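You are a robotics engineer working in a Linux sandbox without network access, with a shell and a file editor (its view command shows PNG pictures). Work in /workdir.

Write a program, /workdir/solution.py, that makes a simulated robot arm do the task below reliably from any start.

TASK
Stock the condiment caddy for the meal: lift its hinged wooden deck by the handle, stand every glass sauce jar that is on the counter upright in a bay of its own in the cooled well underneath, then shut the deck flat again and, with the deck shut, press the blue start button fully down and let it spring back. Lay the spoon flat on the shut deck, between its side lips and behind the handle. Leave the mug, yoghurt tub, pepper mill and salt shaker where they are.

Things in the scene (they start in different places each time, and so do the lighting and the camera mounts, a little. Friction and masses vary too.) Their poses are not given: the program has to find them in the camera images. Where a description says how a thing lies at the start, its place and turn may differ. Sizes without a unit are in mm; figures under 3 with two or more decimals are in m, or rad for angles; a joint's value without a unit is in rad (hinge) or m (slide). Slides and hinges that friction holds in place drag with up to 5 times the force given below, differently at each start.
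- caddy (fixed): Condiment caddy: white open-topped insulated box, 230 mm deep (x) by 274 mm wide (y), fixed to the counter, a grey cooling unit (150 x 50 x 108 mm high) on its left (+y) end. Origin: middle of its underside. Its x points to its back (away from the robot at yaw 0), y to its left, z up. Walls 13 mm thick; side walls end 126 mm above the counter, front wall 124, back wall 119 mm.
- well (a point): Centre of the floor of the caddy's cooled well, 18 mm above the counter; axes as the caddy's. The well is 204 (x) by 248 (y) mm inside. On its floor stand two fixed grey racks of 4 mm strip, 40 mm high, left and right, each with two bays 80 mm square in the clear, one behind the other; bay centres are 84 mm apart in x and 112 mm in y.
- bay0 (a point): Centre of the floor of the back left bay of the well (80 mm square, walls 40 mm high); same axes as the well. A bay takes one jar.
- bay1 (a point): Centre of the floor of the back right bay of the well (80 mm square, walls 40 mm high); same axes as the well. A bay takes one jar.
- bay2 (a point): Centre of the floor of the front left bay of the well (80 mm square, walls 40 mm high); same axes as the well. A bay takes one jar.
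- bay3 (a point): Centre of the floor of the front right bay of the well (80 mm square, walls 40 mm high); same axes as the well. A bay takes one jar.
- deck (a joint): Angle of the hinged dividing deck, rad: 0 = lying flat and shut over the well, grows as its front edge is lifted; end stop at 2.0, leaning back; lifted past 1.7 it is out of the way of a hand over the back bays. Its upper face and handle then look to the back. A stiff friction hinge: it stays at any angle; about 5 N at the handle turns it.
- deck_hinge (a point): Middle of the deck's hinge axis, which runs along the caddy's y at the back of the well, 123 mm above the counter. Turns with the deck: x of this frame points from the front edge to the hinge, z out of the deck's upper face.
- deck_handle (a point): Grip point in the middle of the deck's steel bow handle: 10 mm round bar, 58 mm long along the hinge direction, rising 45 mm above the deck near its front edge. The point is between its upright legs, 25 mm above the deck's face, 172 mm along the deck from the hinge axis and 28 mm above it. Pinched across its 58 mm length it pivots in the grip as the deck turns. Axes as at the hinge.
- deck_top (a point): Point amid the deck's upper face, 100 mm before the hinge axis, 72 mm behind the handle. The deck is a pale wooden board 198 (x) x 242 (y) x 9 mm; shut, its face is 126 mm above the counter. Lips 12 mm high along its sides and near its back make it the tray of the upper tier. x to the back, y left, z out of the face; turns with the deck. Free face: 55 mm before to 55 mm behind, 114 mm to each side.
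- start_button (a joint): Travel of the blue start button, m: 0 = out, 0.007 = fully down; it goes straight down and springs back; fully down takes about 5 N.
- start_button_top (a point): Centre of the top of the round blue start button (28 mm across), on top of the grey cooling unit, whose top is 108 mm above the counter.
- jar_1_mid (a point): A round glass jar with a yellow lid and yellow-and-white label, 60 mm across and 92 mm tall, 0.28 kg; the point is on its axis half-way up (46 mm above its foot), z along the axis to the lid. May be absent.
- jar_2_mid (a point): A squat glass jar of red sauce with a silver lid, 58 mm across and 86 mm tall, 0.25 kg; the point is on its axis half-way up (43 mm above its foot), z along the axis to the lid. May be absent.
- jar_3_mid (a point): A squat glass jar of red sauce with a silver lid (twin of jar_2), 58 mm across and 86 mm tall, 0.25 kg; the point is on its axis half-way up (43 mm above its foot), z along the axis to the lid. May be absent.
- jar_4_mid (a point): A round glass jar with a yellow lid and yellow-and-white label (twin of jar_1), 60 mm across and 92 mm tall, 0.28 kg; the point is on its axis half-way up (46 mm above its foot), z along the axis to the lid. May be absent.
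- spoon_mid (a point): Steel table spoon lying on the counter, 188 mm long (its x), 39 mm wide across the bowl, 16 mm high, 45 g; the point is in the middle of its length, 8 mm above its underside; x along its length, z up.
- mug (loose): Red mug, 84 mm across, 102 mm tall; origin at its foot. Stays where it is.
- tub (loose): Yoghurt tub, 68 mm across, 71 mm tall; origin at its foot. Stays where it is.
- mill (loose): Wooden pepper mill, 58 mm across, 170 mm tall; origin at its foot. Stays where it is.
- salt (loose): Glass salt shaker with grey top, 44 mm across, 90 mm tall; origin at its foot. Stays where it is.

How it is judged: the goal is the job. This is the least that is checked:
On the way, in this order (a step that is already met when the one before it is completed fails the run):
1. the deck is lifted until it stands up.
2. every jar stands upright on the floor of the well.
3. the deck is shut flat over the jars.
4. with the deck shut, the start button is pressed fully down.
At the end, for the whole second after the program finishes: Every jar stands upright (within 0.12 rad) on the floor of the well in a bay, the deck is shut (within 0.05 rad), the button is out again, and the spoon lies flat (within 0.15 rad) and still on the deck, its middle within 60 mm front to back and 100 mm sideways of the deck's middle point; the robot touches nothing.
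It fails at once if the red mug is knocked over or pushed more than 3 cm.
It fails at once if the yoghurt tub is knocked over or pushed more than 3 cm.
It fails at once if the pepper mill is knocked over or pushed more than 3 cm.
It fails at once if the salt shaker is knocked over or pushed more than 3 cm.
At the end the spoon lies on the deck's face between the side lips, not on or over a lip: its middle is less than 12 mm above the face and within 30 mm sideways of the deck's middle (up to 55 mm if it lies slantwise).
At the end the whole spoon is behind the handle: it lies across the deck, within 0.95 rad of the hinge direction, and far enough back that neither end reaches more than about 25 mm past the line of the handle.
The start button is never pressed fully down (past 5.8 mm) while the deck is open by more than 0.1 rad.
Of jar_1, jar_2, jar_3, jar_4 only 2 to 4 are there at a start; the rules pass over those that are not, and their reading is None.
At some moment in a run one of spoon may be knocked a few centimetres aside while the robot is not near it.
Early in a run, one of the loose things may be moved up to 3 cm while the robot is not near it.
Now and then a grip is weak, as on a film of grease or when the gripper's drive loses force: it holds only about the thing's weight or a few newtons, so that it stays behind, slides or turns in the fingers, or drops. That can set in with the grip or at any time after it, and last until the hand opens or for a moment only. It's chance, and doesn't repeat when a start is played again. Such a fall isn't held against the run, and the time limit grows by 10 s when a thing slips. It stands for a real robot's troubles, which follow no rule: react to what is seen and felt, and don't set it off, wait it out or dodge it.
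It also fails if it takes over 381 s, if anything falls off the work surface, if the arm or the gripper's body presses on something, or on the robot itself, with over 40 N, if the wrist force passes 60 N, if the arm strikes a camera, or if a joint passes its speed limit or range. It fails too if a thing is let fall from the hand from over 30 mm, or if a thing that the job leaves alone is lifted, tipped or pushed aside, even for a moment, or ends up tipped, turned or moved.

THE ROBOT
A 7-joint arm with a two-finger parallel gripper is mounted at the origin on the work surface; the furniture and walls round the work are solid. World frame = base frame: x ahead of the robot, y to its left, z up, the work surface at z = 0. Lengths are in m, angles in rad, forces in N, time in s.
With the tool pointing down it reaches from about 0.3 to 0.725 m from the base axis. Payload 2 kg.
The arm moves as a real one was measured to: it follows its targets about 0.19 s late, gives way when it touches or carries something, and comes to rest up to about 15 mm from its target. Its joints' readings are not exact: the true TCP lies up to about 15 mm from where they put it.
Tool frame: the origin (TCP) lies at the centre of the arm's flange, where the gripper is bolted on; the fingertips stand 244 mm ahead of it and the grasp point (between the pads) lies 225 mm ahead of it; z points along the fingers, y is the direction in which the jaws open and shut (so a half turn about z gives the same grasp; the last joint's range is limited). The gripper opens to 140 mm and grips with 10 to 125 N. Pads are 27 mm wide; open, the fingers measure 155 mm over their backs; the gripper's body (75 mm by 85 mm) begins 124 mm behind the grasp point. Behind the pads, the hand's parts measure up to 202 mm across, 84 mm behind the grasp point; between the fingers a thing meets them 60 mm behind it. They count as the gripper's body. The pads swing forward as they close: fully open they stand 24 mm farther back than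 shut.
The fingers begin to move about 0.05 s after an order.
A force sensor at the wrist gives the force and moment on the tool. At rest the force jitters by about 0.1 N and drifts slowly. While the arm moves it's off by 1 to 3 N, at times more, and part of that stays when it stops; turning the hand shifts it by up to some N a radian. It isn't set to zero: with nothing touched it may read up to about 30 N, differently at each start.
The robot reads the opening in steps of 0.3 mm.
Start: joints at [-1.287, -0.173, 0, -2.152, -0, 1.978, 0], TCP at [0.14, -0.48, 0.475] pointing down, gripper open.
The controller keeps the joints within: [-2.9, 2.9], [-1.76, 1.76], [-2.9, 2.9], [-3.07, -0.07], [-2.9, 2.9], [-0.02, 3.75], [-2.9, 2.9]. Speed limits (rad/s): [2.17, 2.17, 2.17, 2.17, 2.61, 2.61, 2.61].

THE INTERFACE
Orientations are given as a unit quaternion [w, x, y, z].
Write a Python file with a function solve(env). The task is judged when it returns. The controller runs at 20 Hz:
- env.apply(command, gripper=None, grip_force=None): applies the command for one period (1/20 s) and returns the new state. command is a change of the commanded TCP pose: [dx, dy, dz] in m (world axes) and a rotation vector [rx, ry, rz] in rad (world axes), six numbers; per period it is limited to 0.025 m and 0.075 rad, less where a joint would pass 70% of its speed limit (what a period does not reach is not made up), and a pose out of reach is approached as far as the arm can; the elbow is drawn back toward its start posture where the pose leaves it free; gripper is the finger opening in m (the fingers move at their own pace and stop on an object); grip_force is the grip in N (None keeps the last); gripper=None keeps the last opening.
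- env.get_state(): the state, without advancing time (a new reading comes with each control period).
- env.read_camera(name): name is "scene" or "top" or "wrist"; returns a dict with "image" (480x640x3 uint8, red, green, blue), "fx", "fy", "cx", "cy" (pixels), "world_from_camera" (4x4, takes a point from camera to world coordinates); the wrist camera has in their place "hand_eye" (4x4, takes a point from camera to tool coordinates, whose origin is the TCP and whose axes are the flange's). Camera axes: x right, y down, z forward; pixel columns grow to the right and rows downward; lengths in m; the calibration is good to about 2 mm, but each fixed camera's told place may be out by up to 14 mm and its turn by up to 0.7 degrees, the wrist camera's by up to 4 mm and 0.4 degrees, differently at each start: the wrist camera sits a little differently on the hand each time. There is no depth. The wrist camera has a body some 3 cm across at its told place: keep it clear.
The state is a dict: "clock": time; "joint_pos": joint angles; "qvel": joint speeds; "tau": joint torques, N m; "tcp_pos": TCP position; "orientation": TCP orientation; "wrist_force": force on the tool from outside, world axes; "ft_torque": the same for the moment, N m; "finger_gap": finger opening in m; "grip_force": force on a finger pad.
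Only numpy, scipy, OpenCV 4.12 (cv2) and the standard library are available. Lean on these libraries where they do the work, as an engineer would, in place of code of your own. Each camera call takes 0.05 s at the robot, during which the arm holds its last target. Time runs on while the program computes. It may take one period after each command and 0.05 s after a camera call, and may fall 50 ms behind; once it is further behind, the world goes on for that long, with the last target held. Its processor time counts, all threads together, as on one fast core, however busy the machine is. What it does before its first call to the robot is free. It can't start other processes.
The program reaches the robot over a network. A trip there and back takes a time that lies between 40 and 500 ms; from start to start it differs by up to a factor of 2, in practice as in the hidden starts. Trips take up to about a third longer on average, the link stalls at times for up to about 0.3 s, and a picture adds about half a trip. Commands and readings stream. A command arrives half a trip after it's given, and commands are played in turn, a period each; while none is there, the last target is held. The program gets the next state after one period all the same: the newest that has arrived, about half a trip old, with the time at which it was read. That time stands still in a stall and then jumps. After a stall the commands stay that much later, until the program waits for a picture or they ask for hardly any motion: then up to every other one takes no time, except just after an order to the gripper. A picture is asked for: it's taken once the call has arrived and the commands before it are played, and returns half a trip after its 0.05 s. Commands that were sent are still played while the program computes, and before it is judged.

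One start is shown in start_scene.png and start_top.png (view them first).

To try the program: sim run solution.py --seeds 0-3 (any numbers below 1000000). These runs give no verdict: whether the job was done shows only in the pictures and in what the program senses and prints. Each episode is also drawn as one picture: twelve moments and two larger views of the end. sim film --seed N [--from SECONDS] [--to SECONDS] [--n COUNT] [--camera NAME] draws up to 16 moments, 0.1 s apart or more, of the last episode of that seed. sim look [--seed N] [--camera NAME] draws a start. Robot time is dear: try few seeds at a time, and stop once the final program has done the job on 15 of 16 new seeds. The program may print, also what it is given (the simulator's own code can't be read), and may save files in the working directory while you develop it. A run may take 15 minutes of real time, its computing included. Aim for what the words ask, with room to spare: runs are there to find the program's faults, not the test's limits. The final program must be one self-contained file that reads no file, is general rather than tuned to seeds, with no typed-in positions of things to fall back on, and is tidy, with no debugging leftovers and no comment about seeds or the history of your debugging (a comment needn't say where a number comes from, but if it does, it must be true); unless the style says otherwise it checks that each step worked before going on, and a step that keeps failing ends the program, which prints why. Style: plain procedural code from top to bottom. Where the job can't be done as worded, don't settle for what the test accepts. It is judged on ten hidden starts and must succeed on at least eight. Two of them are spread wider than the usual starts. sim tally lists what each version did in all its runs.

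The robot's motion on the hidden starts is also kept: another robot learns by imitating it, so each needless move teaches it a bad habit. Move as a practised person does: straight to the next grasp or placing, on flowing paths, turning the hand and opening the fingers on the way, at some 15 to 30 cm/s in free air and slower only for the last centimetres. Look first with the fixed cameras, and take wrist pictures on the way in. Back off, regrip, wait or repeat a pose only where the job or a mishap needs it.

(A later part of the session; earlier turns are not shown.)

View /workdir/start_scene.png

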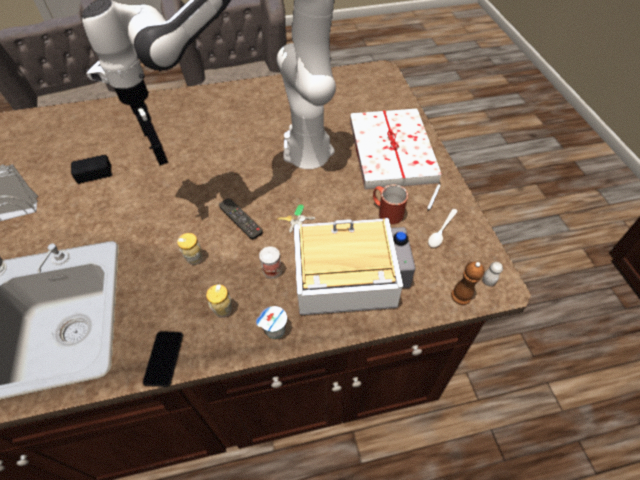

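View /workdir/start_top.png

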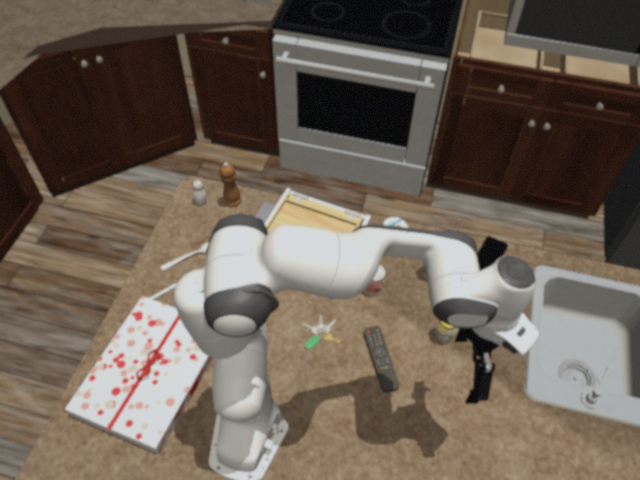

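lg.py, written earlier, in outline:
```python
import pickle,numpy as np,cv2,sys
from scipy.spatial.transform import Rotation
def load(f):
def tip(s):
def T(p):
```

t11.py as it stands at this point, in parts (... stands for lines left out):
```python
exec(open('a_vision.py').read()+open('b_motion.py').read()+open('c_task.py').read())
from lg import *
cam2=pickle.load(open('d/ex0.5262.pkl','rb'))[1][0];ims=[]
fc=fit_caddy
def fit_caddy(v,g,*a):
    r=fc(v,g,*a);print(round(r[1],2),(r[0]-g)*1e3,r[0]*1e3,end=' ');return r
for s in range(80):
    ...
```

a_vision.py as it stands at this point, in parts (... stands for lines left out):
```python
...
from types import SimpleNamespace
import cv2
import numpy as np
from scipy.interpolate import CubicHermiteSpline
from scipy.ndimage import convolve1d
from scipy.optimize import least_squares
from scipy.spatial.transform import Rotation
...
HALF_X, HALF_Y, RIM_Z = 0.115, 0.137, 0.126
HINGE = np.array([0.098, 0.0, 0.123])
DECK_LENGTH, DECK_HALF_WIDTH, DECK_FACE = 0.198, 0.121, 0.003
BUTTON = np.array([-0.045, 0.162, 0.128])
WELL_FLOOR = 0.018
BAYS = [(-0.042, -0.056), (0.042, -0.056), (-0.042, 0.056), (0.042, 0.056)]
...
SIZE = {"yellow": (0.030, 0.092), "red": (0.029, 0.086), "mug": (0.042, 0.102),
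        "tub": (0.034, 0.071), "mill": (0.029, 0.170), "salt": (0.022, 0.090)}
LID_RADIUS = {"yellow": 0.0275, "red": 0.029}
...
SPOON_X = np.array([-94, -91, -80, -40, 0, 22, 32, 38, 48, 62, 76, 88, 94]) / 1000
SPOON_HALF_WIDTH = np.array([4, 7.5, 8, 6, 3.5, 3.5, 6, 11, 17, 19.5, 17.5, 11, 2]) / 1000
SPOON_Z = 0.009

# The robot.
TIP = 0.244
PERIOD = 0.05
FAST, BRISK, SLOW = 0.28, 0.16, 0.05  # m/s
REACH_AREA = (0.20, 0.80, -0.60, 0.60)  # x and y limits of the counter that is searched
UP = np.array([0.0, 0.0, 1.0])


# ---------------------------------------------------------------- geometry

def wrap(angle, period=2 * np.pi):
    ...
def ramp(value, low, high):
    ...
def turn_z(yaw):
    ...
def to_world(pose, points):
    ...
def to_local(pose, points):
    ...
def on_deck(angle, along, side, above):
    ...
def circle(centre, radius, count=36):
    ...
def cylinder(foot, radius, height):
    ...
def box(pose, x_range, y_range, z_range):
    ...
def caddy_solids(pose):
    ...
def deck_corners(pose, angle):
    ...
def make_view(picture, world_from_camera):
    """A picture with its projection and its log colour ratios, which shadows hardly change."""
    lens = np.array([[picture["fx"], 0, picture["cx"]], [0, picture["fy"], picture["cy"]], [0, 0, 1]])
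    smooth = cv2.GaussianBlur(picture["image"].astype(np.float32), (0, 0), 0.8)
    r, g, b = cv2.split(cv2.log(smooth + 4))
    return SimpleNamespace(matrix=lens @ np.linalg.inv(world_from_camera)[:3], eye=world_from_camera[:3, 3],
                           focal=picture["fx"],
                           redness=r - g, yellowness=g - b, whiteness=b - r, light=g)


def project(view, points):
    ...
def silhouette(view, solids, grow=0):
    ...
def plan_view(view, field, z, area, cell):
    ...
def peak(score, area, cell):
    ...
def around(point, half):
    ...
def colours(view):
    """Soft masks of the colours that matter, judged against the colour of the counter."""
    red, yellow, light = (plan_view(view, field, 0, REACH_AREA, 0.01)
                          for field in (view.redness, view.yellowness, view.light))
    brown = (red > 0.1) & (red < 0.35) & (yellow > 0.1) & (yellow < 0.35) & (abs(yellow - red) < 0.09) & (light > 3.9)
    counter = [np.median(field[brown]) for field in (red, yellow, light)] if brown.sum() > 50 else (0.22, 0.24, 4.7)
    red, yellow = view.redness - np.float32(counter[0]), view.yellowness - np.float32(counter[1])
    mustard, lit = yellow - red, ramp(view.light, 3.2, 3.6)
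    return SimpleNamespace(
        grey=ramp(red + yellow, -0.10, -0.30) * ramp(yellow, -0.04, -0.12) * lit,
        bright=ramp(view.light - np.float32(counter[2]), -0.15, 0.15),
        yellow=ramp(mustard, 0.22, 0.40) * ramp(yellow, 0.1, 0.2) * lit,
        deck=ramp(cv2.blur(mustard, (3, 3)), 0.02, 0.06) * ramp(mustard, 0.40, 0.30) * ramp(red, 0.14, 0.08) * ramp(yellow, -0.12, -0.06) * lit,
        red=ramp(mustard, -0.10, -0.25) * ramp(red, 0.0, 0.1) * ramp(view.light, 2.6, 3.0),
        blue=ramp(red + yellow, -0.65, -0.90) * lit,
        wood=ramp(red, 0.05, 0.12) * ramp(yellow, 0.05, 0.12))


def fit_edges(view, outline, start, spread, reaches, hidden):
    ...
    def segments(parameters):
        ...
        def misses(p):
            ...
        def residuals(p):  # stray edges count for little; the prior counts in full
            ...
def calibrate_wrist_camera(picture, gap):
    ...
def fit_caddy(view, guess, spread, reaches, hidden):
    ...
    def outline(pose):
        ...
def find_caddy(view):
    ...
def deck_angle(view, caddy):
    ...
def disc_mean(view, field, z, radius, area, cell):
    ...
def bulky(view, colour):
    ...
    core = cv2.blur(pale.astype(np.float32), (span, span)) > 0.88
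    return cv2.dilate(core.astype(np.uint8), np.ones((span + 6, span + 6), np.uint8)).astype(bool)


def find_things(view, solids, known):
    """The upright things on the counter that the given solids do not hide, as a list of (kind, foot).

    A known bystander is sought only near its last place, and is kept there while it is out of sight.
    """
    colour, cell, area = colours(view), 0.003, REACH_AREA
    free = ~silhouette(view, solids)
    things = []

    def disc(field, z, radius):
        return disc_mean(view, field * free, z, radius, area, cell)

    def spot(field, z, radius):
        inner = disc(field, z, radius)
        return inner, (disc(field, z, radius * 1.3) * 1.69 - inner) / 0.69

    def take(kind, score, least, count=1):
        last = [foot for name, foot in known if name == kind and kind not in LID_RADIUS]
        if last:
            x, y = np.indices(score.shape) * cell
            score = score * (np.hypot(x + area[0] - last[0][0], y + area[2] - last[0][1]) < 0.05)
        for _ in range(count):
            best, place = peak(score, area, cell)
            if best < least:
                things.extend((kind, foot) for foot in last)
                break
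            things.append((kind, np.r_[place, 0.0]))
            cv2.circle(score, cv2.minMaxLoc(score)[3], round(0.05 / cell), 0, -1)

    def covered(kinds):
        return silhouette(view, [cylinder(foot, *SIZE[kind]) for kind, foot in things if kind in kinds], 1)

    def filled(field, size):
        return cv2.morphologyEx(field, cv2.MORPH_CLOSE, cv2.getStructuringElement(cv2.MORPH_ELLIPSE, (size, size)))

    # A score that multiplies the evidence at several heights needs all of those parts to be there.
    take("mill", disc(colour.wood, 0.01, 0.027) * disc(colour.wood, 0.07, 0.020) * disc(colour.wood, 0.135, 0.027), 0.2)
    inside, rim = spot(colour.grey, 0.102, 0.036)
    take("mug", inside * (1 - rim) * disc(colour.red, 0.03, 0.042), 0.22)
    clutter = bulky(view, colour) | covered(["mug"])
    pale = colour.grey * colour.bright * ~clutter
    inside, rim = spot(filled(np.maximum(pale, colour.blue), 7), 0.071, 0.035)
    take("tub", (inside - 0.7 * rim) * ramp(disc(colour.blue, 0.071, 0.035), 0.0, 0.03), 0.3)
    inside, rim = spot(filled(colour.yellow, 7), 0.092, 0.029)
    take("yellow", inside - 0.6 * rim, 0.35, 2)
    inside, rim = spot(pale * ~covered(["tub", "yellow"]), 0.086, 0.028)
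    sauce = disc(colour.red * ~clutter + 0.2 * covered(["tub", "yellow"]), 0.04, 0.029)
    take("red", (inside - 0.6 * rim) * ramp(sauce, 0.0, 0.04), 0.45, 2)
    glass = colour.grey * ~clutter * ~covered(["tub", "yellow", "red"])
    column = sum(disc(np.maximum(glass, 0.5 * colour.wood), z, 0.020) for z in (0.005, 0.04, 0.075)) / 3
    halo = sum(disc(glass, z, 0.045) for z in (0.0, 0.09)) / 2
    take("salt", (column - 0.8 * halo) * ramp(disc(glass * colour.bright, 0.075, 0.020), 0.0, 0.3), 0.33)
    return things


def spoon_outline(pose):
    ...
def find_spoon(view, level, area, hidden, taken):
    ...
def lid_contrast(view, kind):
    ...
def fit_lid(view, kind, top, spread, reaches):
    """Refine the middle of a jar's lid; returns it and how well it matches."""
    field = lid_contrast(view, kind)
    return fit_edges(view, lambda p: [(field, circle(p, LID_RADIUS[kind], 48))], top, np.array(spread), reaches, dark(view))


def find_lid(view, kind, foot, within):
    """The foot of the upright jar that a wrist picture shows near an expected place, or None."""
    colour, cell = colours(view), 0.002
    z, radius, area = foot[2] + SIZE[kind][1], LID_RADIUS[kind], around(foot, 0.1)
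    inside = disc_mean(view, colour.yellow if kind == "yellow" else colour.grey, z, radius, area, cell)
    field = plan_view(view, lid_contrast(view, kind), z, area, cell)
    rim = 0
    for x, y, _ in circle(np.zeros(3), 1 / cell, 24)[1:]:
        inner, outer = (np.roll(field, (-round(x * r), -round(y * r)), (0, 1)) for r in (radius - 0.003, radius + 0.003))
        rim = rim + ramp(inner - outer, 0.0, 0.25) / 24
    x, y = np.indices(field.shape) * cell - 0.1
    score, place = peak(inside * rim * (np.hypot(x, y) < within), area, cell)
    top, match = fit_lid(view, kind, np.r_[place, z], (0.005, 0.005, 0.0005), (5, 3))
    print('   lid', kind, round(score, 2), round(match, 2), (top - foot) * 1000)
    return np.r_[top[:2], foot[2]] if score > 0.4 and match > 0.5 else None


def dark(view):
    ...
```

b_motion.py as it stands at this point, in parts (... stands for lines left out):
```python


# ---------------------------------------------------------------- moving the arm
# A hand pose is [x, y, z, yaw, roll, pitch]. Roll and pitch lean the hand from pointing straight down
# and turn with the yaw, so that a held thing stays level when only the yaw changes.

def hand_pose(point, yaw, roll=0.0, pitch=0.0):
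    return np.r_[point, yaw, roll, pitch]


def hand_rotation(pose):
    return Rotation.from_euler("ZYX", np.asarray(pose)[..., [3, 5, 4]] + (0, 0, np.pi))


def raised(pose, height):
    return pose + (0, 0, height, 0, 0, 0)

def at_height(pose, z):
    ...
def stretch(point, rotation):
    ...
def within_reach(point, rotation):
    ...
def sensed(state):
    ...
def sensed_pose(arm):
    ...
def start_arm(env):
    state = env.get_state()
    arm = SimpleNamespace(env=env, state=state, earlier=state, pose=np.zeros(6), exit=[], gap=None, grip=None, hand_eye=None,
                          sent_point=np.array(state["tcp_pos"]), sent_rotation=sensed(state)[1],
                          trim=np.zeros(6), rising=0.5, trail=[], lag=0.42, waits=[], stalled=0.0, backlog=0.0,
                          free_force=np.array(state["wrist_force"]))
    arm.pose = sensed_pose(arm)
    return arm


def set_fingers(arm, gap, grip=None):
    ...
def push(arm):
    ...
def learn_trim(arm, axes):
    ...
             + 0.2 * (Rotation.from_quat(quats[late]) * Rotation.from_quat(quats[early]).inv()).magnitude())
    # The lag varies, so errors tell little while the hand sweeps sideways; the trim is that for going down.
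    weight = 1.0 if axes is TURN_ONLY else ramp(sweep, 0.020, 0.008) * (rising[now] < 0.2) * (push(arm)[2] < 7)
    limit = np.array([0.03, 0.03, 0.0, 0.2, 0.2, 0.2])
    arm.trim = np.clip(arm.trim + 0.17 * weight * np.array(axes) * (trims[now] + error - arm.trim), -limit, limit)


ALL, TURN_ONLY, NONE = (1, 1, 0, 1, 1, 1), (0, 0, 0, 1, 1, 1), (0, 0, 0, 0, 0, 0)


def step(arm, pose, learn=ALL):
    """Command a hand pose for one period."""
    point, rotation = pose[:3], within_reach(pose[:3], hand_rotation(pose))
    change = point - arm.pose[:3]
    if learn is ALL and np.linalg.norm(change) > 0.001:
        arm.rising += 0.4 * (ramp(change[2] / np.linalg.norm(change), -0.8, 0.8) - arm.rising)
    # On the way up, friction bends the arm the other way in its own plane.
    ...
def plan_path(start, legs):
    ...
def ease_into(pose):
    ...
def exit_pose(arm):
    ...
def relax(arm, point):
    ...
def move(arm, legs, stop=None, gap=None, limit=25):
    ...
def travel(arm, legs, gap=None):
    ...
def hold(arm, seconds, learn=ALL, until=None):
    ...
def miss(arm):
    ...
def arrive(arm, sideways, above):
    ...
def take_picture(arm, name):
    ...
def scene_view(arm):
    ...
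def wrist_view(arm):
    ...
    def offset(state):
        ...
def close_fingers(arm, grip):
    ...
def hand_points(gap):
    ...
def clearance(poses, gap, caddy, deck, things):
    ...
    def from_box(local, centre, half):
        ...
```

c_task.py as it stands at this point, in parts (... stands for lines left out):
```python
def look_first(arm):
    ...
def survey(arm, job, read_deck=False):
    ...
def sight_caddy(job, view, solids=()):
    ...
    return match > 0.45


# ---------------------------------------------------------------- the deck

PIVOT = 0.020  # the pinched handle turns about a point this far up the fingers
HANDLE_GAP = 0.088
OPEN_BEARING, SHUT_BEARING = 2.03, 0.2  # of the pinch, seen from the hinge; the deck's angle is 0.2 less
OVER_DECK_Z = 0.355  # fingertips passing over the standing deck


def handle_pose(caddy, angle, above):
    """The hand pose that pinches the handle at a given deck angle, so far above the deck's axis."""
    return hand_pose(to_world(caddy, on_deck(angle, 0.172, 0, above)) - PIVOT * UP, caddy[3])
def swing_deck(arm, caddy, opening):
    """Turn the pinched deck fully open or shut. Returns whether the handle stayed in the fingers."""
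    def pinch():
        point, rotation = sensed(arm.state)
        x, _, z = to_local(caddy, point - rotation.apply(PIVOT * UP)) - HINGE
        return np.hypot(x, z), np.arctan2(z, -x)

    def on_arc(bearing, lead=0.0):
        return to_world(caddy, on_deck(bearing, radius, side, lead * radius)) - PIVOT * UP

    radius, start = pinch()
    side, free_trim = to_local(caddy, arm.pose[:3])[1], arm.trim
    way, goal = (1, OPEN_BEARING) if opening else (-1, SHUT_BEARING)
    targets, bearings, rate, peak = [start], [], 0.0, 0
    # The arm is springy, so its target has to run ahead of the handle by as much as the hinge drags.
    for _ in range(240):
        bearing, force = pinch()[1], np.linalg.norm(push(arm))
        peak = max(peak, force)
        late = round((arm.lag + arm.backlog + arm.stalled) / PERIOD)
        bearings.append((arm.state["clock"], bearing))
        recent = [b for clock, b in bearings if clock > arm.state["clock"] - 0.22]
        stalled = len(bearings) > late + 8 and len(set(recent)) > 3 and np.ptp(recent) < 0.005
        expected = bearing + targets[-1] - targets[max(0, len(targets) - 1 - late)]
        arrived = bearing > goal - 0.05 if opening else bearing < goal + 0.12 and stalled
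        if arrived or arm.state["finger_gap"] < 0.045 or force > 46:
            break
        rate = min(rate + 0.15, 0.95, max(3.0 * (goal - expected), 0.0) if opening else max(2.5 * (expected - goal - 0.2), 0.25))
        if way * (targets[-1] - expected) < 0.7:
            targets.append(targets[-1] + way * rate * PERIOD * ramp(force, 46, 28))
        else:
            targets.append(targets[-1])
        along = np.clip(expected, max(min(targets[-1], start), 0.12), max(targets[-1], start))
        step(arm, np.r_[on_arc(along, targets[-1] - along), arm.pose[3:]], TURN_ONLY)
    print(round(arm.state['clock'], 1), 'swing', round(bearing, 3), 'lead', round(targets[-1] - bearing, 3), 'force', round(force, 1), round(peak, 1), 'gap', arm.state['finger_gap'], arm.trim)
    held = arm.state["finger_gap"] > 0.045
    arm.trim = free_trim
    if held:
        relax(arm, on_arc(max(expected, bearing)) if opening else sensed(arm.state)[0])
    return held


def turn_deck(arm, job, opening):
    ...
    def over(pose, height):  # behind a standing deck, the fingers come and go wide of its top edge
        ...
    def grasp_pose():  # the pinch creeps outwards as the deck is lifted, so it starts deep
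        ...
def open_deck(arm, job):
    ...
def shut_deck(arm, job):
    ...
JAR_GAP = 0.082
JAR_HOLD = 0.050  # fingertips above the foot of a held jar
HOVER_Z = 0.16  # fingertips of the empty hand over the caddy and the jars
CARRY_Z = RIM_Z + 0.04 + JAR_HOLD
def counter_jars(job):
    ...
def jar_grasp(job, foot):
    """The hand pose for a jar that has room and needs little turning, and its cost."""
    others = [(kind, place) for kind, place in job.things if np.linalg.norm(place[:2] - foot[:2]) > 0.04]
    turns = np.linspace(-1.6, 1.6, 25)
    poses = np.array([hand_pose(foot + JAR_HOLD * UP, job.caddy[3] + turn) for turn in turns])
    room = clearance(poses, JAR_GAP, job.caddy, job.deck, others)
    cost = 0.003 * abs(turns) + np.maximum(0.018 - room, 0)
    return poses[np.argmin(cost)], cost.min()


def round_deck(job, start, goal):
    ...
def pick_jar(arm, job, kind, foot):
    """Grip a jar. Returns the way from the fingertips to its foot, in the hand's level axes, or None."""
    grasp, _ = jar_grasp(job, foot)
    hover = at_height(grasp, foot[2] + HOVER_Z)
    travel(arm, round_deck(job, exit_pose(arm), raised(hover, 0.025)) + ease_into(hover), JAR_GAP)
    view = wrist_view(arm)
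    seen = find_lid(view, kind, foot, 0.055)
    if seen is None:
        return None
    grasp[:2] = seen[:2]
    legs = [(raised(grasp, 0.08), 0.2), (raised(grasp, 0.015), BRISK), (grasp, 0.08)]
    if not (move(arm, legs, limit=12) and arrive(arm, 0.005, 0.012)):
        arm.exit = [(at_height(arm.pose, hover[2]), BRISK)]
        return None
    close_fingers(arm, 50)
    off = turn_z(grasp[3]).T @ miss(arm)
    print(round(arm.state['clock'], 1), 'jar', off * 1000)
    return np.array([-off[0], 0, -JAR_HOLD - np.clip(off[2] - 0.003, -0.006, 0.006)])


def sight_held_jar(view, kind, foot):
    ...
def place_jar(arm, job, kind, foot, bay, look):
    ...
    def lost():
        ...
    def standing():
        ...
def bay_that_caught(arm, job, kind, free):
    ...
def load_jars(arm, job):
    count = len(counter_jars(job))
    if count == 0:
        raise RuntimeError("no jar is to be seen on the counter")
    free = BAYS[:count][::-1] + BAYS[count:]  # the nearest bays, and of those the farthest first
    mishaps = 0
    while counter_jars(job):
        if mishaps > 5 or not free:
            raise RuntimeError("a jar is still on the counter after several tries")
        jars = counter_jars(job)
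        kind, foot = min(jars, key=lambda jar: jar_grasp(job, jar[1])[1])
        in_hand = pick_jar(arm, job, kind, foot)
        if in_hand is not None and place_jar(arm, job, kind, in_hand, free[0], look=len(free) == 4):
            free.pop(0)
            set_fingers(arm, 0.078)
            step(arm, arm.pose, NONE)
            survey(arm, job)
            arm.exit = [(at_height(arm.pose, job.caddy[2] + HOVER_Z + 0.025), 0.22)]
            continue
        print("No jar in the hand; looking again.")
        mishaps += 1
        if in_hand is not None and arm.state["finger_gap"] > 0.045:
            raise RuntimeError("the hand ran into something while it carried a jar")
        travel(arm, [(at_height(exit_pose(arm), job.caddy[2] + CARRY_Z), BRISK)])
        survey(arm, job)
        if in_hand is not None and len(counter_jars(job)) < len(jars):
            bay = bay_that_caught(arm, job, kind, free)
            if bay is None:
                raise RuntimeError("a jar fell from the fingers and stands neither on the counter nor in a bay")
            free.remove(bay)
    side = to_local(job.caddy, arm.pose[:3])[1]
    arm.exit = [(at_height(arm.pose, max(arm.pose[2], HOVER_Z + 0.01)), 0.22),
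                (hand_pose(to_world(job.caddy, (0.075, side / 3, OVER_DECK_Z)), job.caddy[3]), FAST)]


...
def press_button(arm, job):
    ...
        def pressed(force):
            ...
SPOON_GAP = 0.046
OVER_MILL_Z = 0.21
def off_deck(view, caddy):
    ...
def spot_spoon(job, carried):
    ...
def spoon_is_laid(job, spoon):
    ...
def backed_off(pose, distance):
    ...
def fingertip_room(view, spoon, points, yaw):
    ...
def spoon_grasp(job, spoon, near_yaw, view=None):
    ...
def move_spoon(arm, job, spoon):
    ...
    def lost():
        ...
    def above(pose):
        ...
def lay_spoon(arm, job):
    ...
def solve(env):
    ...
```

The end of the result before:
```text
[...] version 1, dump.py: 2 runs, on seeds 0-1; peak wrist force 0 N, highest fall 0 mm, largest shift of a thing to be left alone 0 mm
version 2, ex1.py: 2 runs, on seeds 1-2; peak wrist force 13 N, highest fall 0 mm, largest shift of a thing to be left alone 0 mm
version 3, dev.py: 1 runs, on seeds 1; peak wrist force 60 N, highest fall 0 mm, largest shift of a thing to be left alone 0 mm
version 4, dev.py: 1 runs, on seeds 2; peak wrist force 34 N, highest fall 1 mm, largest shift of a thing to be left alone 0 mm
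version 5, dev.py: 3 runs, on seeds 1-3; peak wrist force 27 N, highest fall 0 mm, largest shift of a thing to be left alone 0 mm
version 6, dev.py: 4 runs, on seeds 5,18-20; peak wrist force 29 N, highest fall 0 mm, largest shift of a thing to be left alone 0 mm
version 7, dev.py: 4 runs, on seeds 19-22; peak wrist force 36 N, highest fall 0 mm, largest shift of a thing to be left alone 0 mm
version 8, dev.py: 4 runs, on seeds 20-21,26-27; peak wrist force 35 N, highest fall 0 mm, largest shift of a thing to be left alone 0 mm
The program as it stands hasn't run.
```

```bash
cd /workdir; ls -t d | head -12; cat > t20.py <<'E'
import lg,sys,numpy as np,glob,os
for f in sorted(glob.glob('d/r*.pkl'),key=os.path.getmtime)[-8:]:
    log,pics=lg.load(f)
    print(f)
    seg=[]
    for x in log:
        s=x[2]
        if s['grip_force']>0.5: seg.append((s['clock'],s['finger_gap']*1e3,s['grip_force']))
        elif seg:
            a=np.array(seg);seg=[]
            if len(a)>5: print(f"  {a[0,0]:.1f}-{a[-1,0]:.1f} gap {a[2:-2,1].min():.1f}-{a[2:-2,1].max():.1f} force {a[2:-2,2].min():.0f} {np.median(a[2:-2,2]):.0f} {a[2:-2,2].max():.0f}")
E
python3 t20.py; python3 - <<'E'
import lg,cv2
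log,pics=lg.load('/workdir/d/r21144.41.pkl')
print([(p['name'],round(p['s']['clock'],1)) for p in pics])
lg.sheet([p['image'][...,::-1] for p in pics[-4:]],2)
E
```

View /workdir/m.png

```text
r21241.13.pkl
r21241.14.pkl
r21144.38.pkl
r21144.41.pkl
r20963.32.pkl
r20963.06.pkl
r20962.98.pkl
r20963.05.pkl
r20388.87.pkl
r20388.83.pkl
r20388.79.pkl
r20317.71.pkl
d/r20963.05.pkl
  6.0-9.0 gap 53.1-54.0 force 64 65 68
  14.2-18.6 gap 56.2-56.2 force 50 50 50
  23.4-26.6 gap 54.4-54.4 force 51 51 51
  30.8-34.4 gap 54.4-54.4 force 66 74 77
  37.3-38.5 gap 0.0-0.0 force 1 7 9
  43.1-47.0 gap 27.5-27.5 force 39 39 40
d/r20962.98.pkl
  5.6-7.2 gap 52.5-53.4 force 64 65 66
  10.2-12.0 gap 54.4-54.4 force 67 68 68
  17.3-22.0 gap 55.0-55.0 force 50 50 50
  27.4-31.7 gap 56.2-56.6 force 50 50 51
  37.3-41.1 gap 56.2-56.2 force 50 50 50
  45.8-48.7 gap 54.4-54.7 force 50 50 51
  52.5-56.0 gap 54.4-54.4 force 65 72 80
  58.8-60.0 gap 0.0-0.0 force 2 6 8
  64.5-68.2 gap 27.5-27.5 force 39 39 39
d/r20963.06.pkl
  5.6-9.1 gap 53.1-87.8 force 1 65 66
  13.7-18.5 gap 54.0-56.6 force 10 52 56
  23.6-27.4 gap 54.4-54.4 force 50 50 51
  32.3-35.7 gap 56.2-57.5 force 22 53 55
  39.8-43.0 gap 56.6-56.6 force 50 50 50
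  47.2-50.8 gap 54.7-54.7 force 65 78 87
  53.4-54.5 gap 0.0-0.0 force 2 7 8
  58.4-62.2 gap 28.4-28.4 force 39 39 47
  62.4-62.6 gap 48.0-48.0 force 2 2 2
d/r20963.32.pkl
  6.1-8.8 gap 52.8-54.0 force 64 65 66
  14.4-19.1 gap 55.0-55.0 force 50 50 51
  24.5-28.2 gap 56.2-56.2 force 50 50 50
  33.9-37.5 gap 56.2-56.2 force 50 50 50
  42.8-45.7 gap 54.7-55.0 force 50 50 51
  49.9-53.5 gap 54.4-54.4 force 65 73 77
  56.5-57.9 gap 0.0-0.0 force 1 7 9
  61.8-62.3 gap 36.0-48.0 force 1 4 7
  67.8-68.2 gap 48.0-48.0 force 3 3 3
  73.9-74.4 gap 36.0-48.0 force 3 3 3
  79.8-80.4 gap 40.4-48.0 force 3 3 8
d/r21144.41.pkl
  6.0-8.9 gap 54.0-54.7 force 64 65 66
  14.4-15.0 gap 54.7-55.3 force 24 40 51
d/r21144.38.pkl
  5.6-8.2 gap 53.7-54.4 force 64 65 66
  13.5-18.1 gap 55.0-55.0 force 50 50 50
  23.6-27.8 gap 56.6-56.6 force 50 50 50
  33.2-37.1 gap 56.2-56.2 force 50 50 50
  42.0-45.0 gap 54.4-54.4 force 50 50 51
  48.9-52.4 gap 54.4-54.4 force 65 71 75
  55.1-56.4 gap 0.0-0.0 force 1 6 8
  60.9-64.5 gap 27.5-27.5 force 39 39 39
d/r21241.14.pkl
  5.7-8.3 gap 54.7-55.0 force 64 65 66
  13.8-18.1 gap 55.0-55.0 force 50 50 50
  23.4-27.0 gap 56.2-56.2 force 50 50 50
  31.8-35.4 gap 56.2-56.2 force 50 50 50
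  39.7-43.0 gap 54.4-54.4 force 65 71 77
  45.9-47.2 gap 0.0-0.0 force 1 6 8
  51.8-55.4 gap 31.6-31.6 force 39 39 39
d/r21241.13.pkl
  5.8-8.6 gap 54.4-55.0 force 64 65 66
  14.6-19.7 gap 54.4-54.4 force 50 50 52
  24.8-28.4 gap 55.0-55.0 force 50 50 50
  33.9-37.3 gap 56.2-56.2 force 50 50 50
  42.6-46.0 gap 56.2-56.2 force 50 50 50
  50.3-53.5 gap 54.0-54.0 force 65 71 75
  56.6-57.9 gap -0.0--0.0 force 1 7 9
  62.3-65.9 gap 32.5-32.5 force 39 39 40
[('scene', 0.3), ('wrist', 0.8), ('wrist', 4.2), ('scene', 9.4), ('wrist', 12.6), ('scene', 16.1), ('wrist', 18.6)]
```

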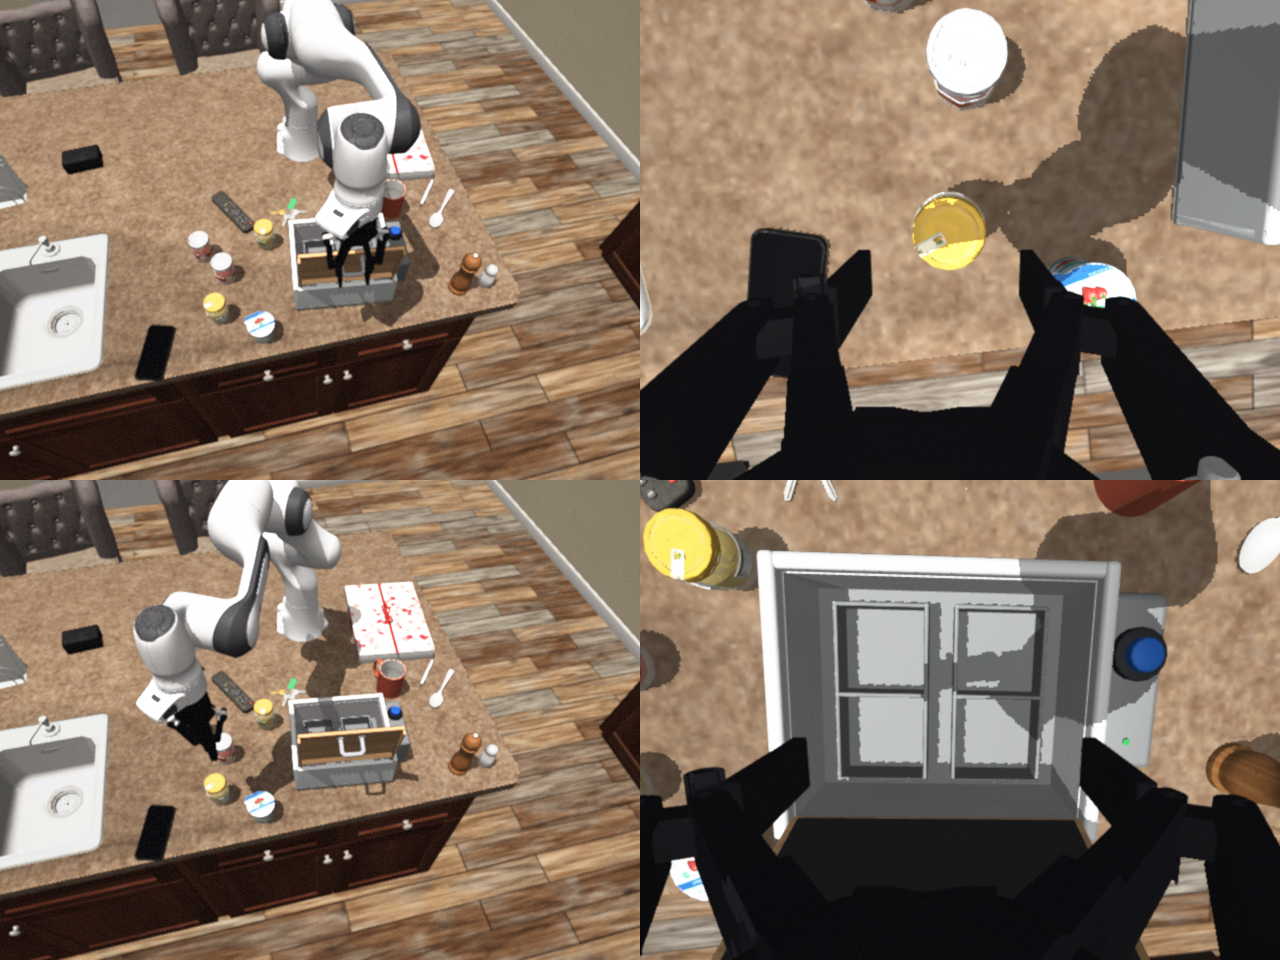

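```bash
cd /workdir; python3 lg.py d/r20963.06.pkl 13.5 19 3 | cut -c1-200; echo; python3 lg.py d/r20963.06.pkl 32 36.2 2 | cut -c1-200
```

```text
  13.54 ref [ 376.8 -425.8   52.7] at [ 376.  -424.5   51.8] tilt [-6.2  4. ] trim [-1.  -0.6  0. ] F [ 0.7 -0.4 -0.2] 81.8 0.0 
  13.68 ref [ 376.8 -425.8   58.2] at [ 376.9 -424.6   51.9] tilt [-3.   4.1] trim [-0.9 -0.8  0. ] F [ 0.8  1.  -0.5] 54.7 50.8 
  13.85 ref [ 376.8 -425.8   79.1] at [ 377.4 -424.8   51.9] tilt [-0.8  4.2] trim [-1.2 -1.1  0. ] F [0.  1.3 2.1] 54.7 50.6 
  13.99 ref [ 376.8 -425.8  112.7] at [ 379.1 -425.8   52.3] tilt [4.4 0.3] trim [-1.7 -1.1  0. ] F [ 1.   0.5 -1. ] 56.6 10.4 
  14.14 ref [ 376.8 -425.8  148.7] at [ 382.  -428.5   60.8] tilt [16.2 -9.1] trim [-1.9 -1.   0. ] F [ 0.8 -0.1 -3.5] 54.0 51.5 
  14.29 ref [ 377.3 -424.6  183.6] at [ 383.9 -429.8   83.4] tilt [ 29.1 -14.9] trim [-1.9 -1.   0. ] F [-0.4  0.3 -6.6] 54.0 51.5 
  14.45 ref [ 382.3 -413.1  208.9] at [ 385.3 -428.1  122.7] tilt [ 38.1 -11.2] trim [-1.9 -1.   0. ] F [ 2.5  0.1 -2.7] 54.0 51.5 
  14.60 ref [ 394.9 -384.2  217.8] at [ 386.7 -426.2  163. ] tilt [ 46.4 -10.8] trim [-1.9 -1.   0. ] F [ 1.9 -0.  -1.5] 54.0 51.5 
  14.75 ref [ 411.4 -346.4  218.5] at [ 390.5 -418.2  194. ] tilt [ 53.  -10.8] trim [-1.9 -1.   0. ] F [-0.6 -1.3 -2.1] 54.0 51.5 
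  14.90 ref [ 428.2 -307.9  218.5] at [ 401.5 -396.2  208.8] tilt [52.2 -4.7] trim [-1.9 -1.   0. ] F [-1.3 -2.  -2.3] 54.0 51.5 
  15.04 ref [ 445.  -269.4  218.5] at [ 420.7 -363.7  211.2] tilt [49.1  1.7] trim [-1.9 -1.   0. ] F [ 1.1 -0.3 -4.2] 54.0 51.5 
  15.20 ref [ 461.7 -230.9  218.5] at [ 441.1 -319.2  208.3] tilt [40.   9.9] trim [-1.9 -1.   0. ] F [ 2.5  0.1 -4.4] 54.0 51.5 
  15.35 ref [ 478.5 -192.4  218.5] at [ 457.  -278.   207.3] tilt [32.7 12.6] trim [-1.9 -1.   0. ] F [ 0.4  1.8 -3.2] 54.0 51.5 
  15.48 ref [ 495.3 -153.9  218.5] at [ 469.8 -243.4  207.9] tilt [29.1 11.2] trim [-1.9 -1.   0. ] F [ 0.5 -0.5 -2.7] 54.0 51.5 
  15.64 ref [ 512.1 -115.4  218.5] at [ 485.1 -203.   208.8] tilt [26.6  8.3] trim [-1.9 -1.   0. ] F [-0.5 -0.1 -2.5] 54.0 51.5 
  15.80 ref [528.9 -76.9 218.5] at [ 500.  -161.9  208.8] tilt [24.5  6.6] trim [-1.9 -1.   0. ] F [ 1.7  0.  -2.9] 54.0 51.5 
  15.95 ref [545.6 -38.4 218.5] at [ 511.2 -122.3  208.5] tilt [22.6  5.3] trim [-1.9 -1.   0. ] F [ 0.  -0.5 -2. ] 54.0 51.5 
  16.10 ref [561.4  -2.2 217.5] at [522.8 -82.8 209.8] tilt [25.1  4.9] trim [-1.9 -1.   0. ] F [-0.3 -1.6 -1.1] 54.0 51.5 
  16.25 ref [571.4  20.7 210.9] at [537.8 -43.1 211.3] tilt [31.   9.7] trim [-1.9 -1.   0. ] F [ 0.9 -2.1 -2.1] 54.0 51.5 
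  16.40 ref [574.1  27.  200.3] at [553.4  -6.3 211.1] tilt [34.7 13. ] trim [-1.9 -1.   0. ] F [ 0.6  1.1 -2.9] 54.0 51.5 
  16.55 ref [574.2  27.2 194.3] at [564.2  20.8 206.1] tilt [29.9 15.3] trim [-1.9 -1.   0. ] F [ 1.6  1.6 -1.8] 54.0 51.5 
  16.70 ref [574.2  27.2 193.5] at [566.6  31.6 195.5] tilt [13.4 16.7] trim [-1.9 -1.   0. ] F [ 0.6  2.  -2.1] 54.0 51.5 
P 17.02 ref [574.2  27.2 192.9] at [566.3  27.8 183.1] tilt [-3.5 17.8] trim [-1.2 -1.5  0. ] F [ 0.5 -0.9 -3.1] 54.0 51.5 
  17.12 ref [574.2  27.2 189.3] at [566.8  27.7 183.6] tilt [-2.3 17.7] trim [ 1.  -1.5  0. ] F [ 0.7 -0.7 -2.5] 54.0 51.5 
  17.27 ref [574.3  27.1 173.7] at [567.7  28.2 184.4] tilt [-0.5 17.1] trim [ 2.8 -1.6  0. ] F [ 0.5 -0.5 -2.6] 54.0 51.5 
  17.43 ref [574.5  27.1 149.7] at [568.6  27.5 183.5] tilt [ 0.6 12.1] trim [ 3.7 -1.9  0. ] F [-0.1 -0.  -2.8] 54.0 51.5 
  17.57 ref [574.6  27.1 128. ] at [572.8  27.5 176.2] tilt [4.7 7.4] trim [ 4.6 -1.8  0. ] F [ 0.6  0.1 -2. ] 54.0 51.5 
  17.73 ref [574.6  27.  110.4] at [577.4  27.7 156.6] tilt [7.4 5.4] trim [ 3.7 -2.   0. ] F [ 2.6 -1.5 -2.8] 54.0 51.5 
  17.87 ref [574.6  27.   94.2] at [578.4  27.5 132.1] tilt [2.9 4.4] trim [ 2.3 -2.2  0. ] F [ 0.4 -0.8 -1.8] 54.0 51.5 
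  18.02 ref [574.6  27.   80.4] at [577.8  27.4 109.8] tilt [-3.2  3.7] trim [ 1.6 -2.2  0. ] F [-0.4  0.1 -3.9] 54.0 51.5 
  18.18 ref [574.6  27.   70.1] at [576.9  27.3  92.2] tilt [-5.5  2.6] trim [ 1.2 -2.3  0. ] F [-1.1 -0.7 -2.6] 54.0 51.5 
  18.31 ref [574.6  27.   63.8] at [576.2  27.3  80. ] tilt [-4.7  1.4] trim [ 0.7 -2.3  0. ] F [ 0.8  0.2 -3.7] 54.0 51.5 
  18.48 ref [574.6  27.   61.4] at [576.3  27.4  71.2] tilt [-1.5 -0.3] trim [ 0.6 -2.3  0. ] F [ 2.  -0.2 -1.3] 54.0 51.5 
  18.52 ref [574.6  27.   61.4] at [576.5  27.5  71. ] tilt [-0.5 -1. ] trim [ 0.4 -2.4  0. ] F [-1.6 -0.4  6.2] 54.0 52.1 0.078
P 18.95 ref [574.6  27.   62.1] at [576.7  26.8  62.1] tilt [ 5.  -3.4] trim [ 0.4 -2.4  0. ] F [ 0.2 -0.3 -0.3] 78.1 0.0 
  19.00 ref [574.6  27.   63.6] at [576.6  26.6  61.2] tilt [ 4.5 -3.3] trim [ 0.  -2.3  0. ] F [ 0.4 -0.4  0.1] 78.1 0.0 

  32.01 ref [ 609.9 -393.1   51.5] at [ 609.2 -393.    59.1] tilt [-14.1   6.4] trim [-0.8  1.9  0. ] F [ 0.4 -1.  -1. ] 81.8 0.0 0.0
  32.12 ref [ 609.9 -393.1   51.5] at [ 609.5 -392.4   52.2] tilt [-11.3   6.5] trim [-0.8  1.9  0. ] F [ 1.7  0.2 -1.1] 81.8 0.0 
  32.23 ref [ 609.9 -393.1   52.3] at [ 609.8 -392.1   49.8] tilt [-8.5  6.6] trim [-0.8  1.9  0. ] F [ 0.9 -1.1 -0.3] 72.0 0.0 
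  32.33 ref [ 609.9 -393.1   57. ] at [ 611.  -391.8   50. ] tilt [-5.   7.1] trim [-0.8  1.6  0. ] F [ 1.4 -0.5 -1.1] 56.6 50.2 
  32.42 ref [ 609.9 -393.1   69. ] at [ 611.4 -391.7   49.8] tilt [-3.4  7.5] trim [-1.2  1.3  0. ] F [ 0.9 -1.   0.8] 56.6 50.4 
  32.52 ref [ 609.9 -393.1   88.3] at [ 612.2 -391.8   49.9] tilt [-0.2  7. ] trim [-1.6  1.1  0. ] F [-0.3  1.3  2. ] 56.6 50.5 
  32.62 ref [ 609.9 -393.1  111.5] at [ 615.3 -393.6   50.3] tilt [14.  -1.1] trim [-1.8  1.   0. ] F [ 1.  -1.1 -2.9] 56.6 50.3 
  32.72 ref [ 609.9 -393.1  135.5] at [ 616.4 -394.9   53.6] tilt [21.6 -5.8] trim [-1.8  1.   0. ] F [-0.8 -0.1 -3.5] 56.6 50.3 
  32.83 ref [ 609.9 -393.1  159.5] at [ 619.9 -397.8   66.6] tilt [ 36.3 -14.4] trim [-1.8  1.   0. ] F [-0.4 -0.8 -3.3] 56.6 50.2 
  32.92 ref [ 609.8 -392.   182.4] at [ 621.5 -398.7   86.4] tilt [ 47.1 -19.5] trim [-1.8  1.   0. ] F [ 2.1 -0.1 -4.5] 56.6 50.2 
  33.02 ref [ 609.2 -386.5  201. ] at [ 620.7 -397.4  111.7] tilt [ 50.2 -18.6] trim [-1.8  1.   0. ] F [ 0.2 -2.2 -3.3] 56.6 50.2 
  33.12 ref [ 607.9 -372.8  212.3] at [ 619.7 -395.7  139.4] tilt [ 52.4 -17.1] trim [-1.8  1.   0. ] F [ 1.  -1.  -2.4] 56.6 50.2 
  33.23 ref [ 605.8 -351.   216.6] at [ 619.  -393.8  165.8] tilt [ 55.2 -16. ] trim [-1.8  1.   0. ] F [ 0.2  0.4 -2. ] 56.6 50.2 
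  33.33 ref [ 603.2 -324.5  217.3] at [ 618.9 -389.8  187.5] tilt [ 59.6 -14.8] trim [-1.8  1.   0. ] F [ 0.9  0.5 -0.6] 56.6 50.2 
  33.42 ref [ 600.5 -296.7  217.3] at [ 619.4 -380.8  202.2] tilt [63.3 -9.6] trim [-1.8  1.   0. ] F [-0.3 -1.1 -0.3] 56.2 53.2 
  33.52 ref [ 597.8 -268.9  217.3] at [ 621.5 -365.2  209.7] tilt [64.3 -2.3] trim [-1.8  1.   0. ] F [ 1.  -2.9 -1.9] 56.2 52.7 
  33.62 ref [ 595.1 -241.   217.3] at [ 622.2 -342.8  210.9] tilt [58.1  8.4] trim [-1.8  1.   0. ] F [ 0.9 -0.9 -0.1] 56.2 52.7 
  33.73 ref [ 592.4 -213.1  217.3] at [ 620.  -309.4  209.4] tilt [41.7 22.2] trim [-1.8  1.   0. ] F [ 1.9 -0.1 -1. ] 56.2 52.7 
  33.83 ref [ 589.7 -185.3  217.3] at [ 618.  -277.6  208.5] tilt [31.6 28.9] trim [-1.8  1.   0. ] F [ 0.9 -1.3 -0.8] 56.2 52.7 
  33.92 ref [ 587.  -157.4  217.3] at [ 615.8 -249.4  208.4] tilt [27.2 31.4] trim [-1.8  1.   0. ] F [ 1.4 -0.2 -2. ] 56.2 52.7 
  34.02 ref [ 584.3 -130.3  216.8] at [ 612.  -217.3  208.9] tilt [23.9 33.2] trim [-1.8  1.   0. ] F [ 0.3 -0.  -1.9] 56.2 52.7 
  34.12 ref [ 582.1 -107.3  213.6] at [ 607.8 -188.5  209.4] tilt [21.3 34.4] trim [-1.8  1.   0. ] F [ 1.2  1.9 -3.1] 56.2 52.7 
  34.23 ref [580.7 -92.5 205.2] at [ 603.3 -160.1  209.7] tilt [18.9 35.3] trim [-1.8  1.   0. ] F [ 1.6 -0.7 -2.8] 56.2 52.7 
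  34.32 ref [580.  -86.1 191.3] at [ 599.4 -134.5  209.5] tilt [16.8 35.8] trim [-1.8  1.   0. ] F [ 0.5  0.5 -3.5] 56.2 52.7 
  34.42 ref [579.9 -84.9 174.1] at [ 594.8 -107.1  207.5] tilt [14.4 35.5] trim [-1.8  1.   0. ] F [ 0.6  0.9 -2.3] 56.2 52.7 
  34.52 ref [579.9 -84.8 156.7] at [590.8 -88.3 201.9] tilt [11.4 34.3] trim [-1.8  1.   0. ] F [ 1.4  3.1 -1.9] 56.2 52.7 
  34.62 ref [579.9 -84.8 140.8] at [588.1 -78.9 192.2] tilt [ 9.5 33. ] trim [-1.8  1.   0. ] F [ 1.3  2.4 -1.8] 56.2 52.7 
  34.73 ref [579.9 -84.8 127.1] at [584.9 -76.3 176. ] tilt [ 9.3 31.3] trim [-2.9 -0.4  0. ] F [ 1.   0.1 -2.7] 56.2 52.7 
  34.83 ref [579.9 -84.8 115.2] at [582.1 -77.5 159. ] tilt [ 8.5 30.2] trim [-3.8 -2.6  0. ] F [ 0.6 -0.6 -2.9] 56.2 52.7 
  34.92 ref [579.9 -84.8 104.1] at [580.3 -79.2 141.9] tilt [ 7.1 29.8] trim [-3.7 -3.6  0. ] F [-0.  -0.7 -2.6] 56.2 52.7 
  35.02 ref [579.9 -84.8  93.5] at [578.7 -81.3 127.4] tilt [ 4.6 26.4] trim [-3.1 -3.7  0. ] F [ 1.   1.6 -2.4] 56.2 52.7 
  35.12 ref [579.9 -84.8  84. ] at [577.2 -83.8 112.8] tilt [ 1.4 19.9] trim [-2.3 -3.4  0. ] F [ 0.2 -0.8 -2.3] 56.2 52.7 
  35.23 ref [579.9 -84.8  76. ] at [576.7 -85.1 101.6] tilt [-0.2 14.6] trim [-1.9 -3.2  0. ] F [ 1.5 -1.4 -2.3] 56.2 52.7 
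  35.33 ref [579.9 -84.8  69.7] at [577.  -85.2  91.7] tilt [-0.3 10.7] trim [-1.4 -3.2  0. ] F [ 2.  -0.5 -2.9] 56.2 52.7 
  35.42 ref [579.9 -84.8  65.2] at [577.6 -84.7  82.5] tilt [-0.   8.1] trim [-1.1 -3.2  0. ] F [ 0.8  0.2 -2.8] 56.2 52.7 
  35.52 ref [579.9 -84.8  62.5] at [578.1 -84.2  74.8] tilt [-0.1  6.1] trim [-0.8 -3.4  0. ] F [ 1.  -0.2 -2.7] 56.2 52.7 
  35.62 ref [579.9 -84.8  61.4] at [578.8 -83.9  70.5] tilt [0.6 4. ] trim [-0.7 -3.4  0. ] F [-0.8 -0.3  3.5] 56.2 53.0 
  35.67 ref [579.9 -84.8  61.4] at [578.8 -83.9  70.5] tilt [0.6 2.9] trim [-0.6 -3.5  0. ] F [-1.6  0.2  5.5] 56.2 53.2 0.078
P 36.11 ref [579.9 -84.8  62.1] at [580.9 -84.9  62. ] tilt [ 3.9 -0.4] trim [-0.6 -3.5  0. ] F [ 1.  -1.2  0.1] 78.1 0.0
```

```bash
cd /workdir; mkdir -p bak; cp a_vision.py b_motion.py c_task.py bak/; python3 - <<'E'
import re
def sub(f,a,b):
    s=open(f).read(); assert s.count(a)==1,(f,a,s.count(a)); open(f,'w').write(s.replace(a,b))
A,B,C='a_vision.py','b_motion.py','c_task.py'
sub(A,"FAST, BRISK, SLOW = 0.28, 0.16, 0.05  # m/s","FAST, BRISK = 0.28, 0.16  # m/s")
sub(A,"A known bystander is sought","A known thing is sought")
sub(A,'''    def take(kind, score, least, count=1):
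        last = [foot for name, foot in known if name == kind and kind not in LID_RADIUS]
        if last:
            x, y = np.indices(score.shape) * cell
            score = score * (np.hypot(x + area[0] - last[0][0], y + area[2] - last[0][1]) < 0.05)
        for _ in range(count):
            best, place = peak(score, area, cell)
            if best < least:
                things.extend((kind, foot) for foot in last)
                break
            things.append((kind, np.r_[place, 0.0]))
            cv2.circle(score, cv2.minMaxLoc(score)[3], round(0.05 / cell), 0, -1)
''','''    def near(foot, score):
        centre = round((foot[1] - area[2]) / cell), round((foot[0] - area[0]) / cell)
        return cv2.circle(np.zeros_like(score), centre, round(0.05 / cell), 1, -1)

    def take(kind, score, least, count=1):
        last = [foot for name, foot in known if name == kind]
        for foot in last + [None] * (count - len(last)):
            best, place = peak(score if foot is None else score * near(foot, score), area, cell)
            if best >= least:
                foot = np.r_[place, 0.0]
            if foot is not None:
                things.append((kind, foot))
                score = score * (1 - near(foot, score))
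''')
sub(A,'''        deck=ramp(cv2.blur(mustard, (3, 3)), 0.02, 0.06) * ramp(mustard, 0.40, 0.30) * ramp(red, 0.14, 0.08) * ramp(yellow, -0.12, -0.06) * lit,
''','''        deck=(ramp(cv2.blur(mustard, (3, 3)), 0.02, 0.06) * ramp(mustard, 0.40, 0.30) * ramp(red, 0.14, 0.08)
              * ramp(yellow, -0.12, -0.06) * lit),
''')
sub(A,"score > 0.4 and match > 0.5","score > 0.4 and match > 0.4")
sub(A,'''                           focal=picture["fx"],
                           redness=r - g,''','''                           focal=picture["fx"], redness=r - g,''')
sub(A,'''    return fit_edges(view, lambda p: [(field, circle(p, LID_RADIUS[kind], 48))], top, np.array(spread), reaches, dark(view))
''','''    return fit_edges(view, lambda p: [(field, circle(p, LID_RADIUS[kind], 48))], top, np.array(spread), reaches,
                     dark(view))
''')
sub(B,'''ALL, TURN_ONLY, NONE = (1, 1, 0, 1, 1, 1), (0, 0, 0, 1, 1, 1), (0, 0, 0, 0, 0, 0)


''','')
sub(B,'''only the yaw changes.

''','''only the yaw changes.

# Which parts of the trim (x, y, z and the three turns) a step may learn.
ALL, TURN_ONLY, NONE = (1, 1, 0, 1, 1, 1), (0, 0, 0, 1, 1, 1), (0, 0, 0, 0, 0, 0)


''')
sub(B,'''    state = env.get_state()
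    arm = SimpleNamespace(env=env, state=state, earlier=state, pose=np.zeros(6), exit=[], gap=None, grip=None, hand_eye=None,
                          sent_point=np.array(state["tcp_pos"]), sent_rotation=sensed(state)[1],
                          trim=np.zeros(6), rising=0.5, trail=[], lag=0.42, waits=[], stalled=0.0, backlog=0.0,
                          free_force=np.array(state["wrist_force"]))
''','''    """The record of all that is known about the arm and its link."""
    state = env.get_state()
    arm = SimpleNamespace(
        env=env, state=state, earlier=state, free_force=np.array(state["wrist_force"]), hand_eye=None,
        pose=np.zeros(6), sent_point=np.array(state["tcp_pos"]), sent_rotation=sensed(state)[1],
        exit=[], gap=None, grip=None,  # legs and finger orders that wait for the next move
        trim=np.zeros(6), rising=0.5, trail=[],  # the offset that makes up for friction, and recent targets
        lag=0.42, waits=[], stalled=0.0, backlog=0.0)  # delays between a command and its reading
''')
sub(C,"the deck's angle is 0.2 less","the deck's angle is about 0.2 less")
sub(C,"targets, bearings, rate, peak = [start], [], 0.0, 0","targets, bearings, rate = [start], [], 0.0")
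sub(C,"        peak = max(peak, force)\n","")
sub(C,"round(force, 1), round(peak, 1),","round(force, 1),")
sub(C,'''        rate = min(rate + 0.15, 0.95, max(3.0 * (goal - expected), 0.0) if opening else max(2.5 * (expected - goal - 0.2), 0.25))
        if way * (targets[-1] - expected) < 0.7:
            targets.append(targets[-1] + way * rate * PERIOD * ramp(force, 46, 28))
        else:
            targets.append(targets[-1])
''','''        closing_in = max(3.0 * (goal - expected), 0.0) if opening else max(2.5 * (expected - goal - 0.2), 0.25)
        rate = min(rate + 0.15, 0.95, closing_in)
        may_lead = way * (targets[-1] - expected) < 0.7
        targets.append(targets[-1] + may_lead * way * rate * PERIOD * ramp(force, 46, 28))
''')
sub(C,'''    others = [(kind, place) for kind, place in job.things if np.linalg.norm(place[:2] - foot[:2]) > 0.04]
''','''    others = [(kind, place) for kind, place in job.things if place is not foot]
''')
sub(C,'''        in_hand = pick_jar(arm, job, kind, foot)
''','''        job.things = [thing for thing in job.things if thing[1] is not foot]
        in_hand = pick_jar(arm, job, kind, foot)
''')
sub(C,'''        if in_hand is not None and len(counter_jars(job)) < len(jars):
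            bay = bay_that_caught(arm, job, kind, free)
            if bay is None:
                raise RuntimeError("a jar fell from the fingers and stands neither on the counter nor in a bay")
            free.remove(bay)
''','''        if len(counter_jars(job)) < len(jars):  # it is in the well, or the hand hides it
            bay = bay_that_caught(arm, job, kind, free)
            survey(arm, job)
            if bay is not None:
                free.remove(bay)
            elif in_hand is not None and len(counter_jars(job)) < len(jars):
                raise RuntimeError("a jar fell from the fingers and stands neither on the counter nor in a bay")
''')
# mark development prints
for f in (A,B,C):
    out=[]
    for l in open(f):
        if re.match(r"\s*print\((round\(arm|'|\"   )",l): l=l.rstrip('\n')+'  #D\n'
        out.append(l)
    open(f,'w').write(''.join(out))
sub(C,'''    off = turn_z(grasp[3]).T @ miss(arm)
''','''    off = turn_z(grasp[3]).T @ miss(arm)
''')
E
cat > build.sh <<'E'
cat a_vision.py b_motion.py c_task.py z_log.py > dev.py
cat a_vision.py b_motion.py c_task.py | grep -v '#D$' > solution.py
E
sh build.sh; grep -n "print" solution.py; awk 'length>120{print FILENAME": "FNR": "length}' solution.py; cat t11.py
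```

```text
845:        print(f"The deck stands at {job.deck:.2f} rad only; taking it again.")
854:        print(f"The deck is still open by {job.deck:.2f} rad; taking it again.")
951:        print("The jar does not reach the floor of its bay; lifting it to look again.")
987:        print("No jar in the hand; looking again.")
1022:        print("The button did not go fully down; looking again.")
1154:        print("Done.")
1156:        print("Stopped:", reason)
solution.py: 405: 121
solution.py: 497: 123
solution.py: 1057: 121
solution.py: 1112: 124
solution.py: 1121: 127
solution.py: 1122: 123
exec(open('a_vision.py').read()+open('b_motion.py').read()+open('c_task.py').read())
from lg import *
cam2=pickle.load(open('d/ex0.5262.pkl','rb'))[1][0];ims=[]
fc=fit_caddy
def fit_caddy(v,g,*a):
    r=fc(v,g,*a);print(round(r[1],2),(r[0]-g)*1e3,r[0]*1e3,end=' ');return r
for s in range(80):
    p=dict(cam2);im=cv2.imread(f'looks/s{s}.png');p['image']=im[...,::-1].copy();print(s,end=' ')
    v=make_view(p,p['world_from_camera']);c=find_caddy(v)
    if c is None: print('NONE');continue
    job=SimpleNamespace(seen_caddy=c,caddy=c,view=v,solids=caddy_solids(c),shift=np.zeros(3),things=find_things(v,caddy_solids(c),[]),deck=1.8)
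    print(''.join(k[0] for k,f in job.things),end='');sp=spot_spoon(job,False)
    for k,foot in job.things:
        cv2.polylines(im,[cv2.convexHull(project(v,cylinder(foot,*SIZE[k])).astype('i4'))],True,dict(yellow=(0,255,255),red=(0,0,255)).get(k,(0,255,0)))
    if sp is not None: cv2.polylines(im,[project(v,spoon_outline(sp)).round().astype('i4')],True,(255,0,0))
    if s>=30: ims.append(im[160:365,150:550])
sheet(ims,5)
```

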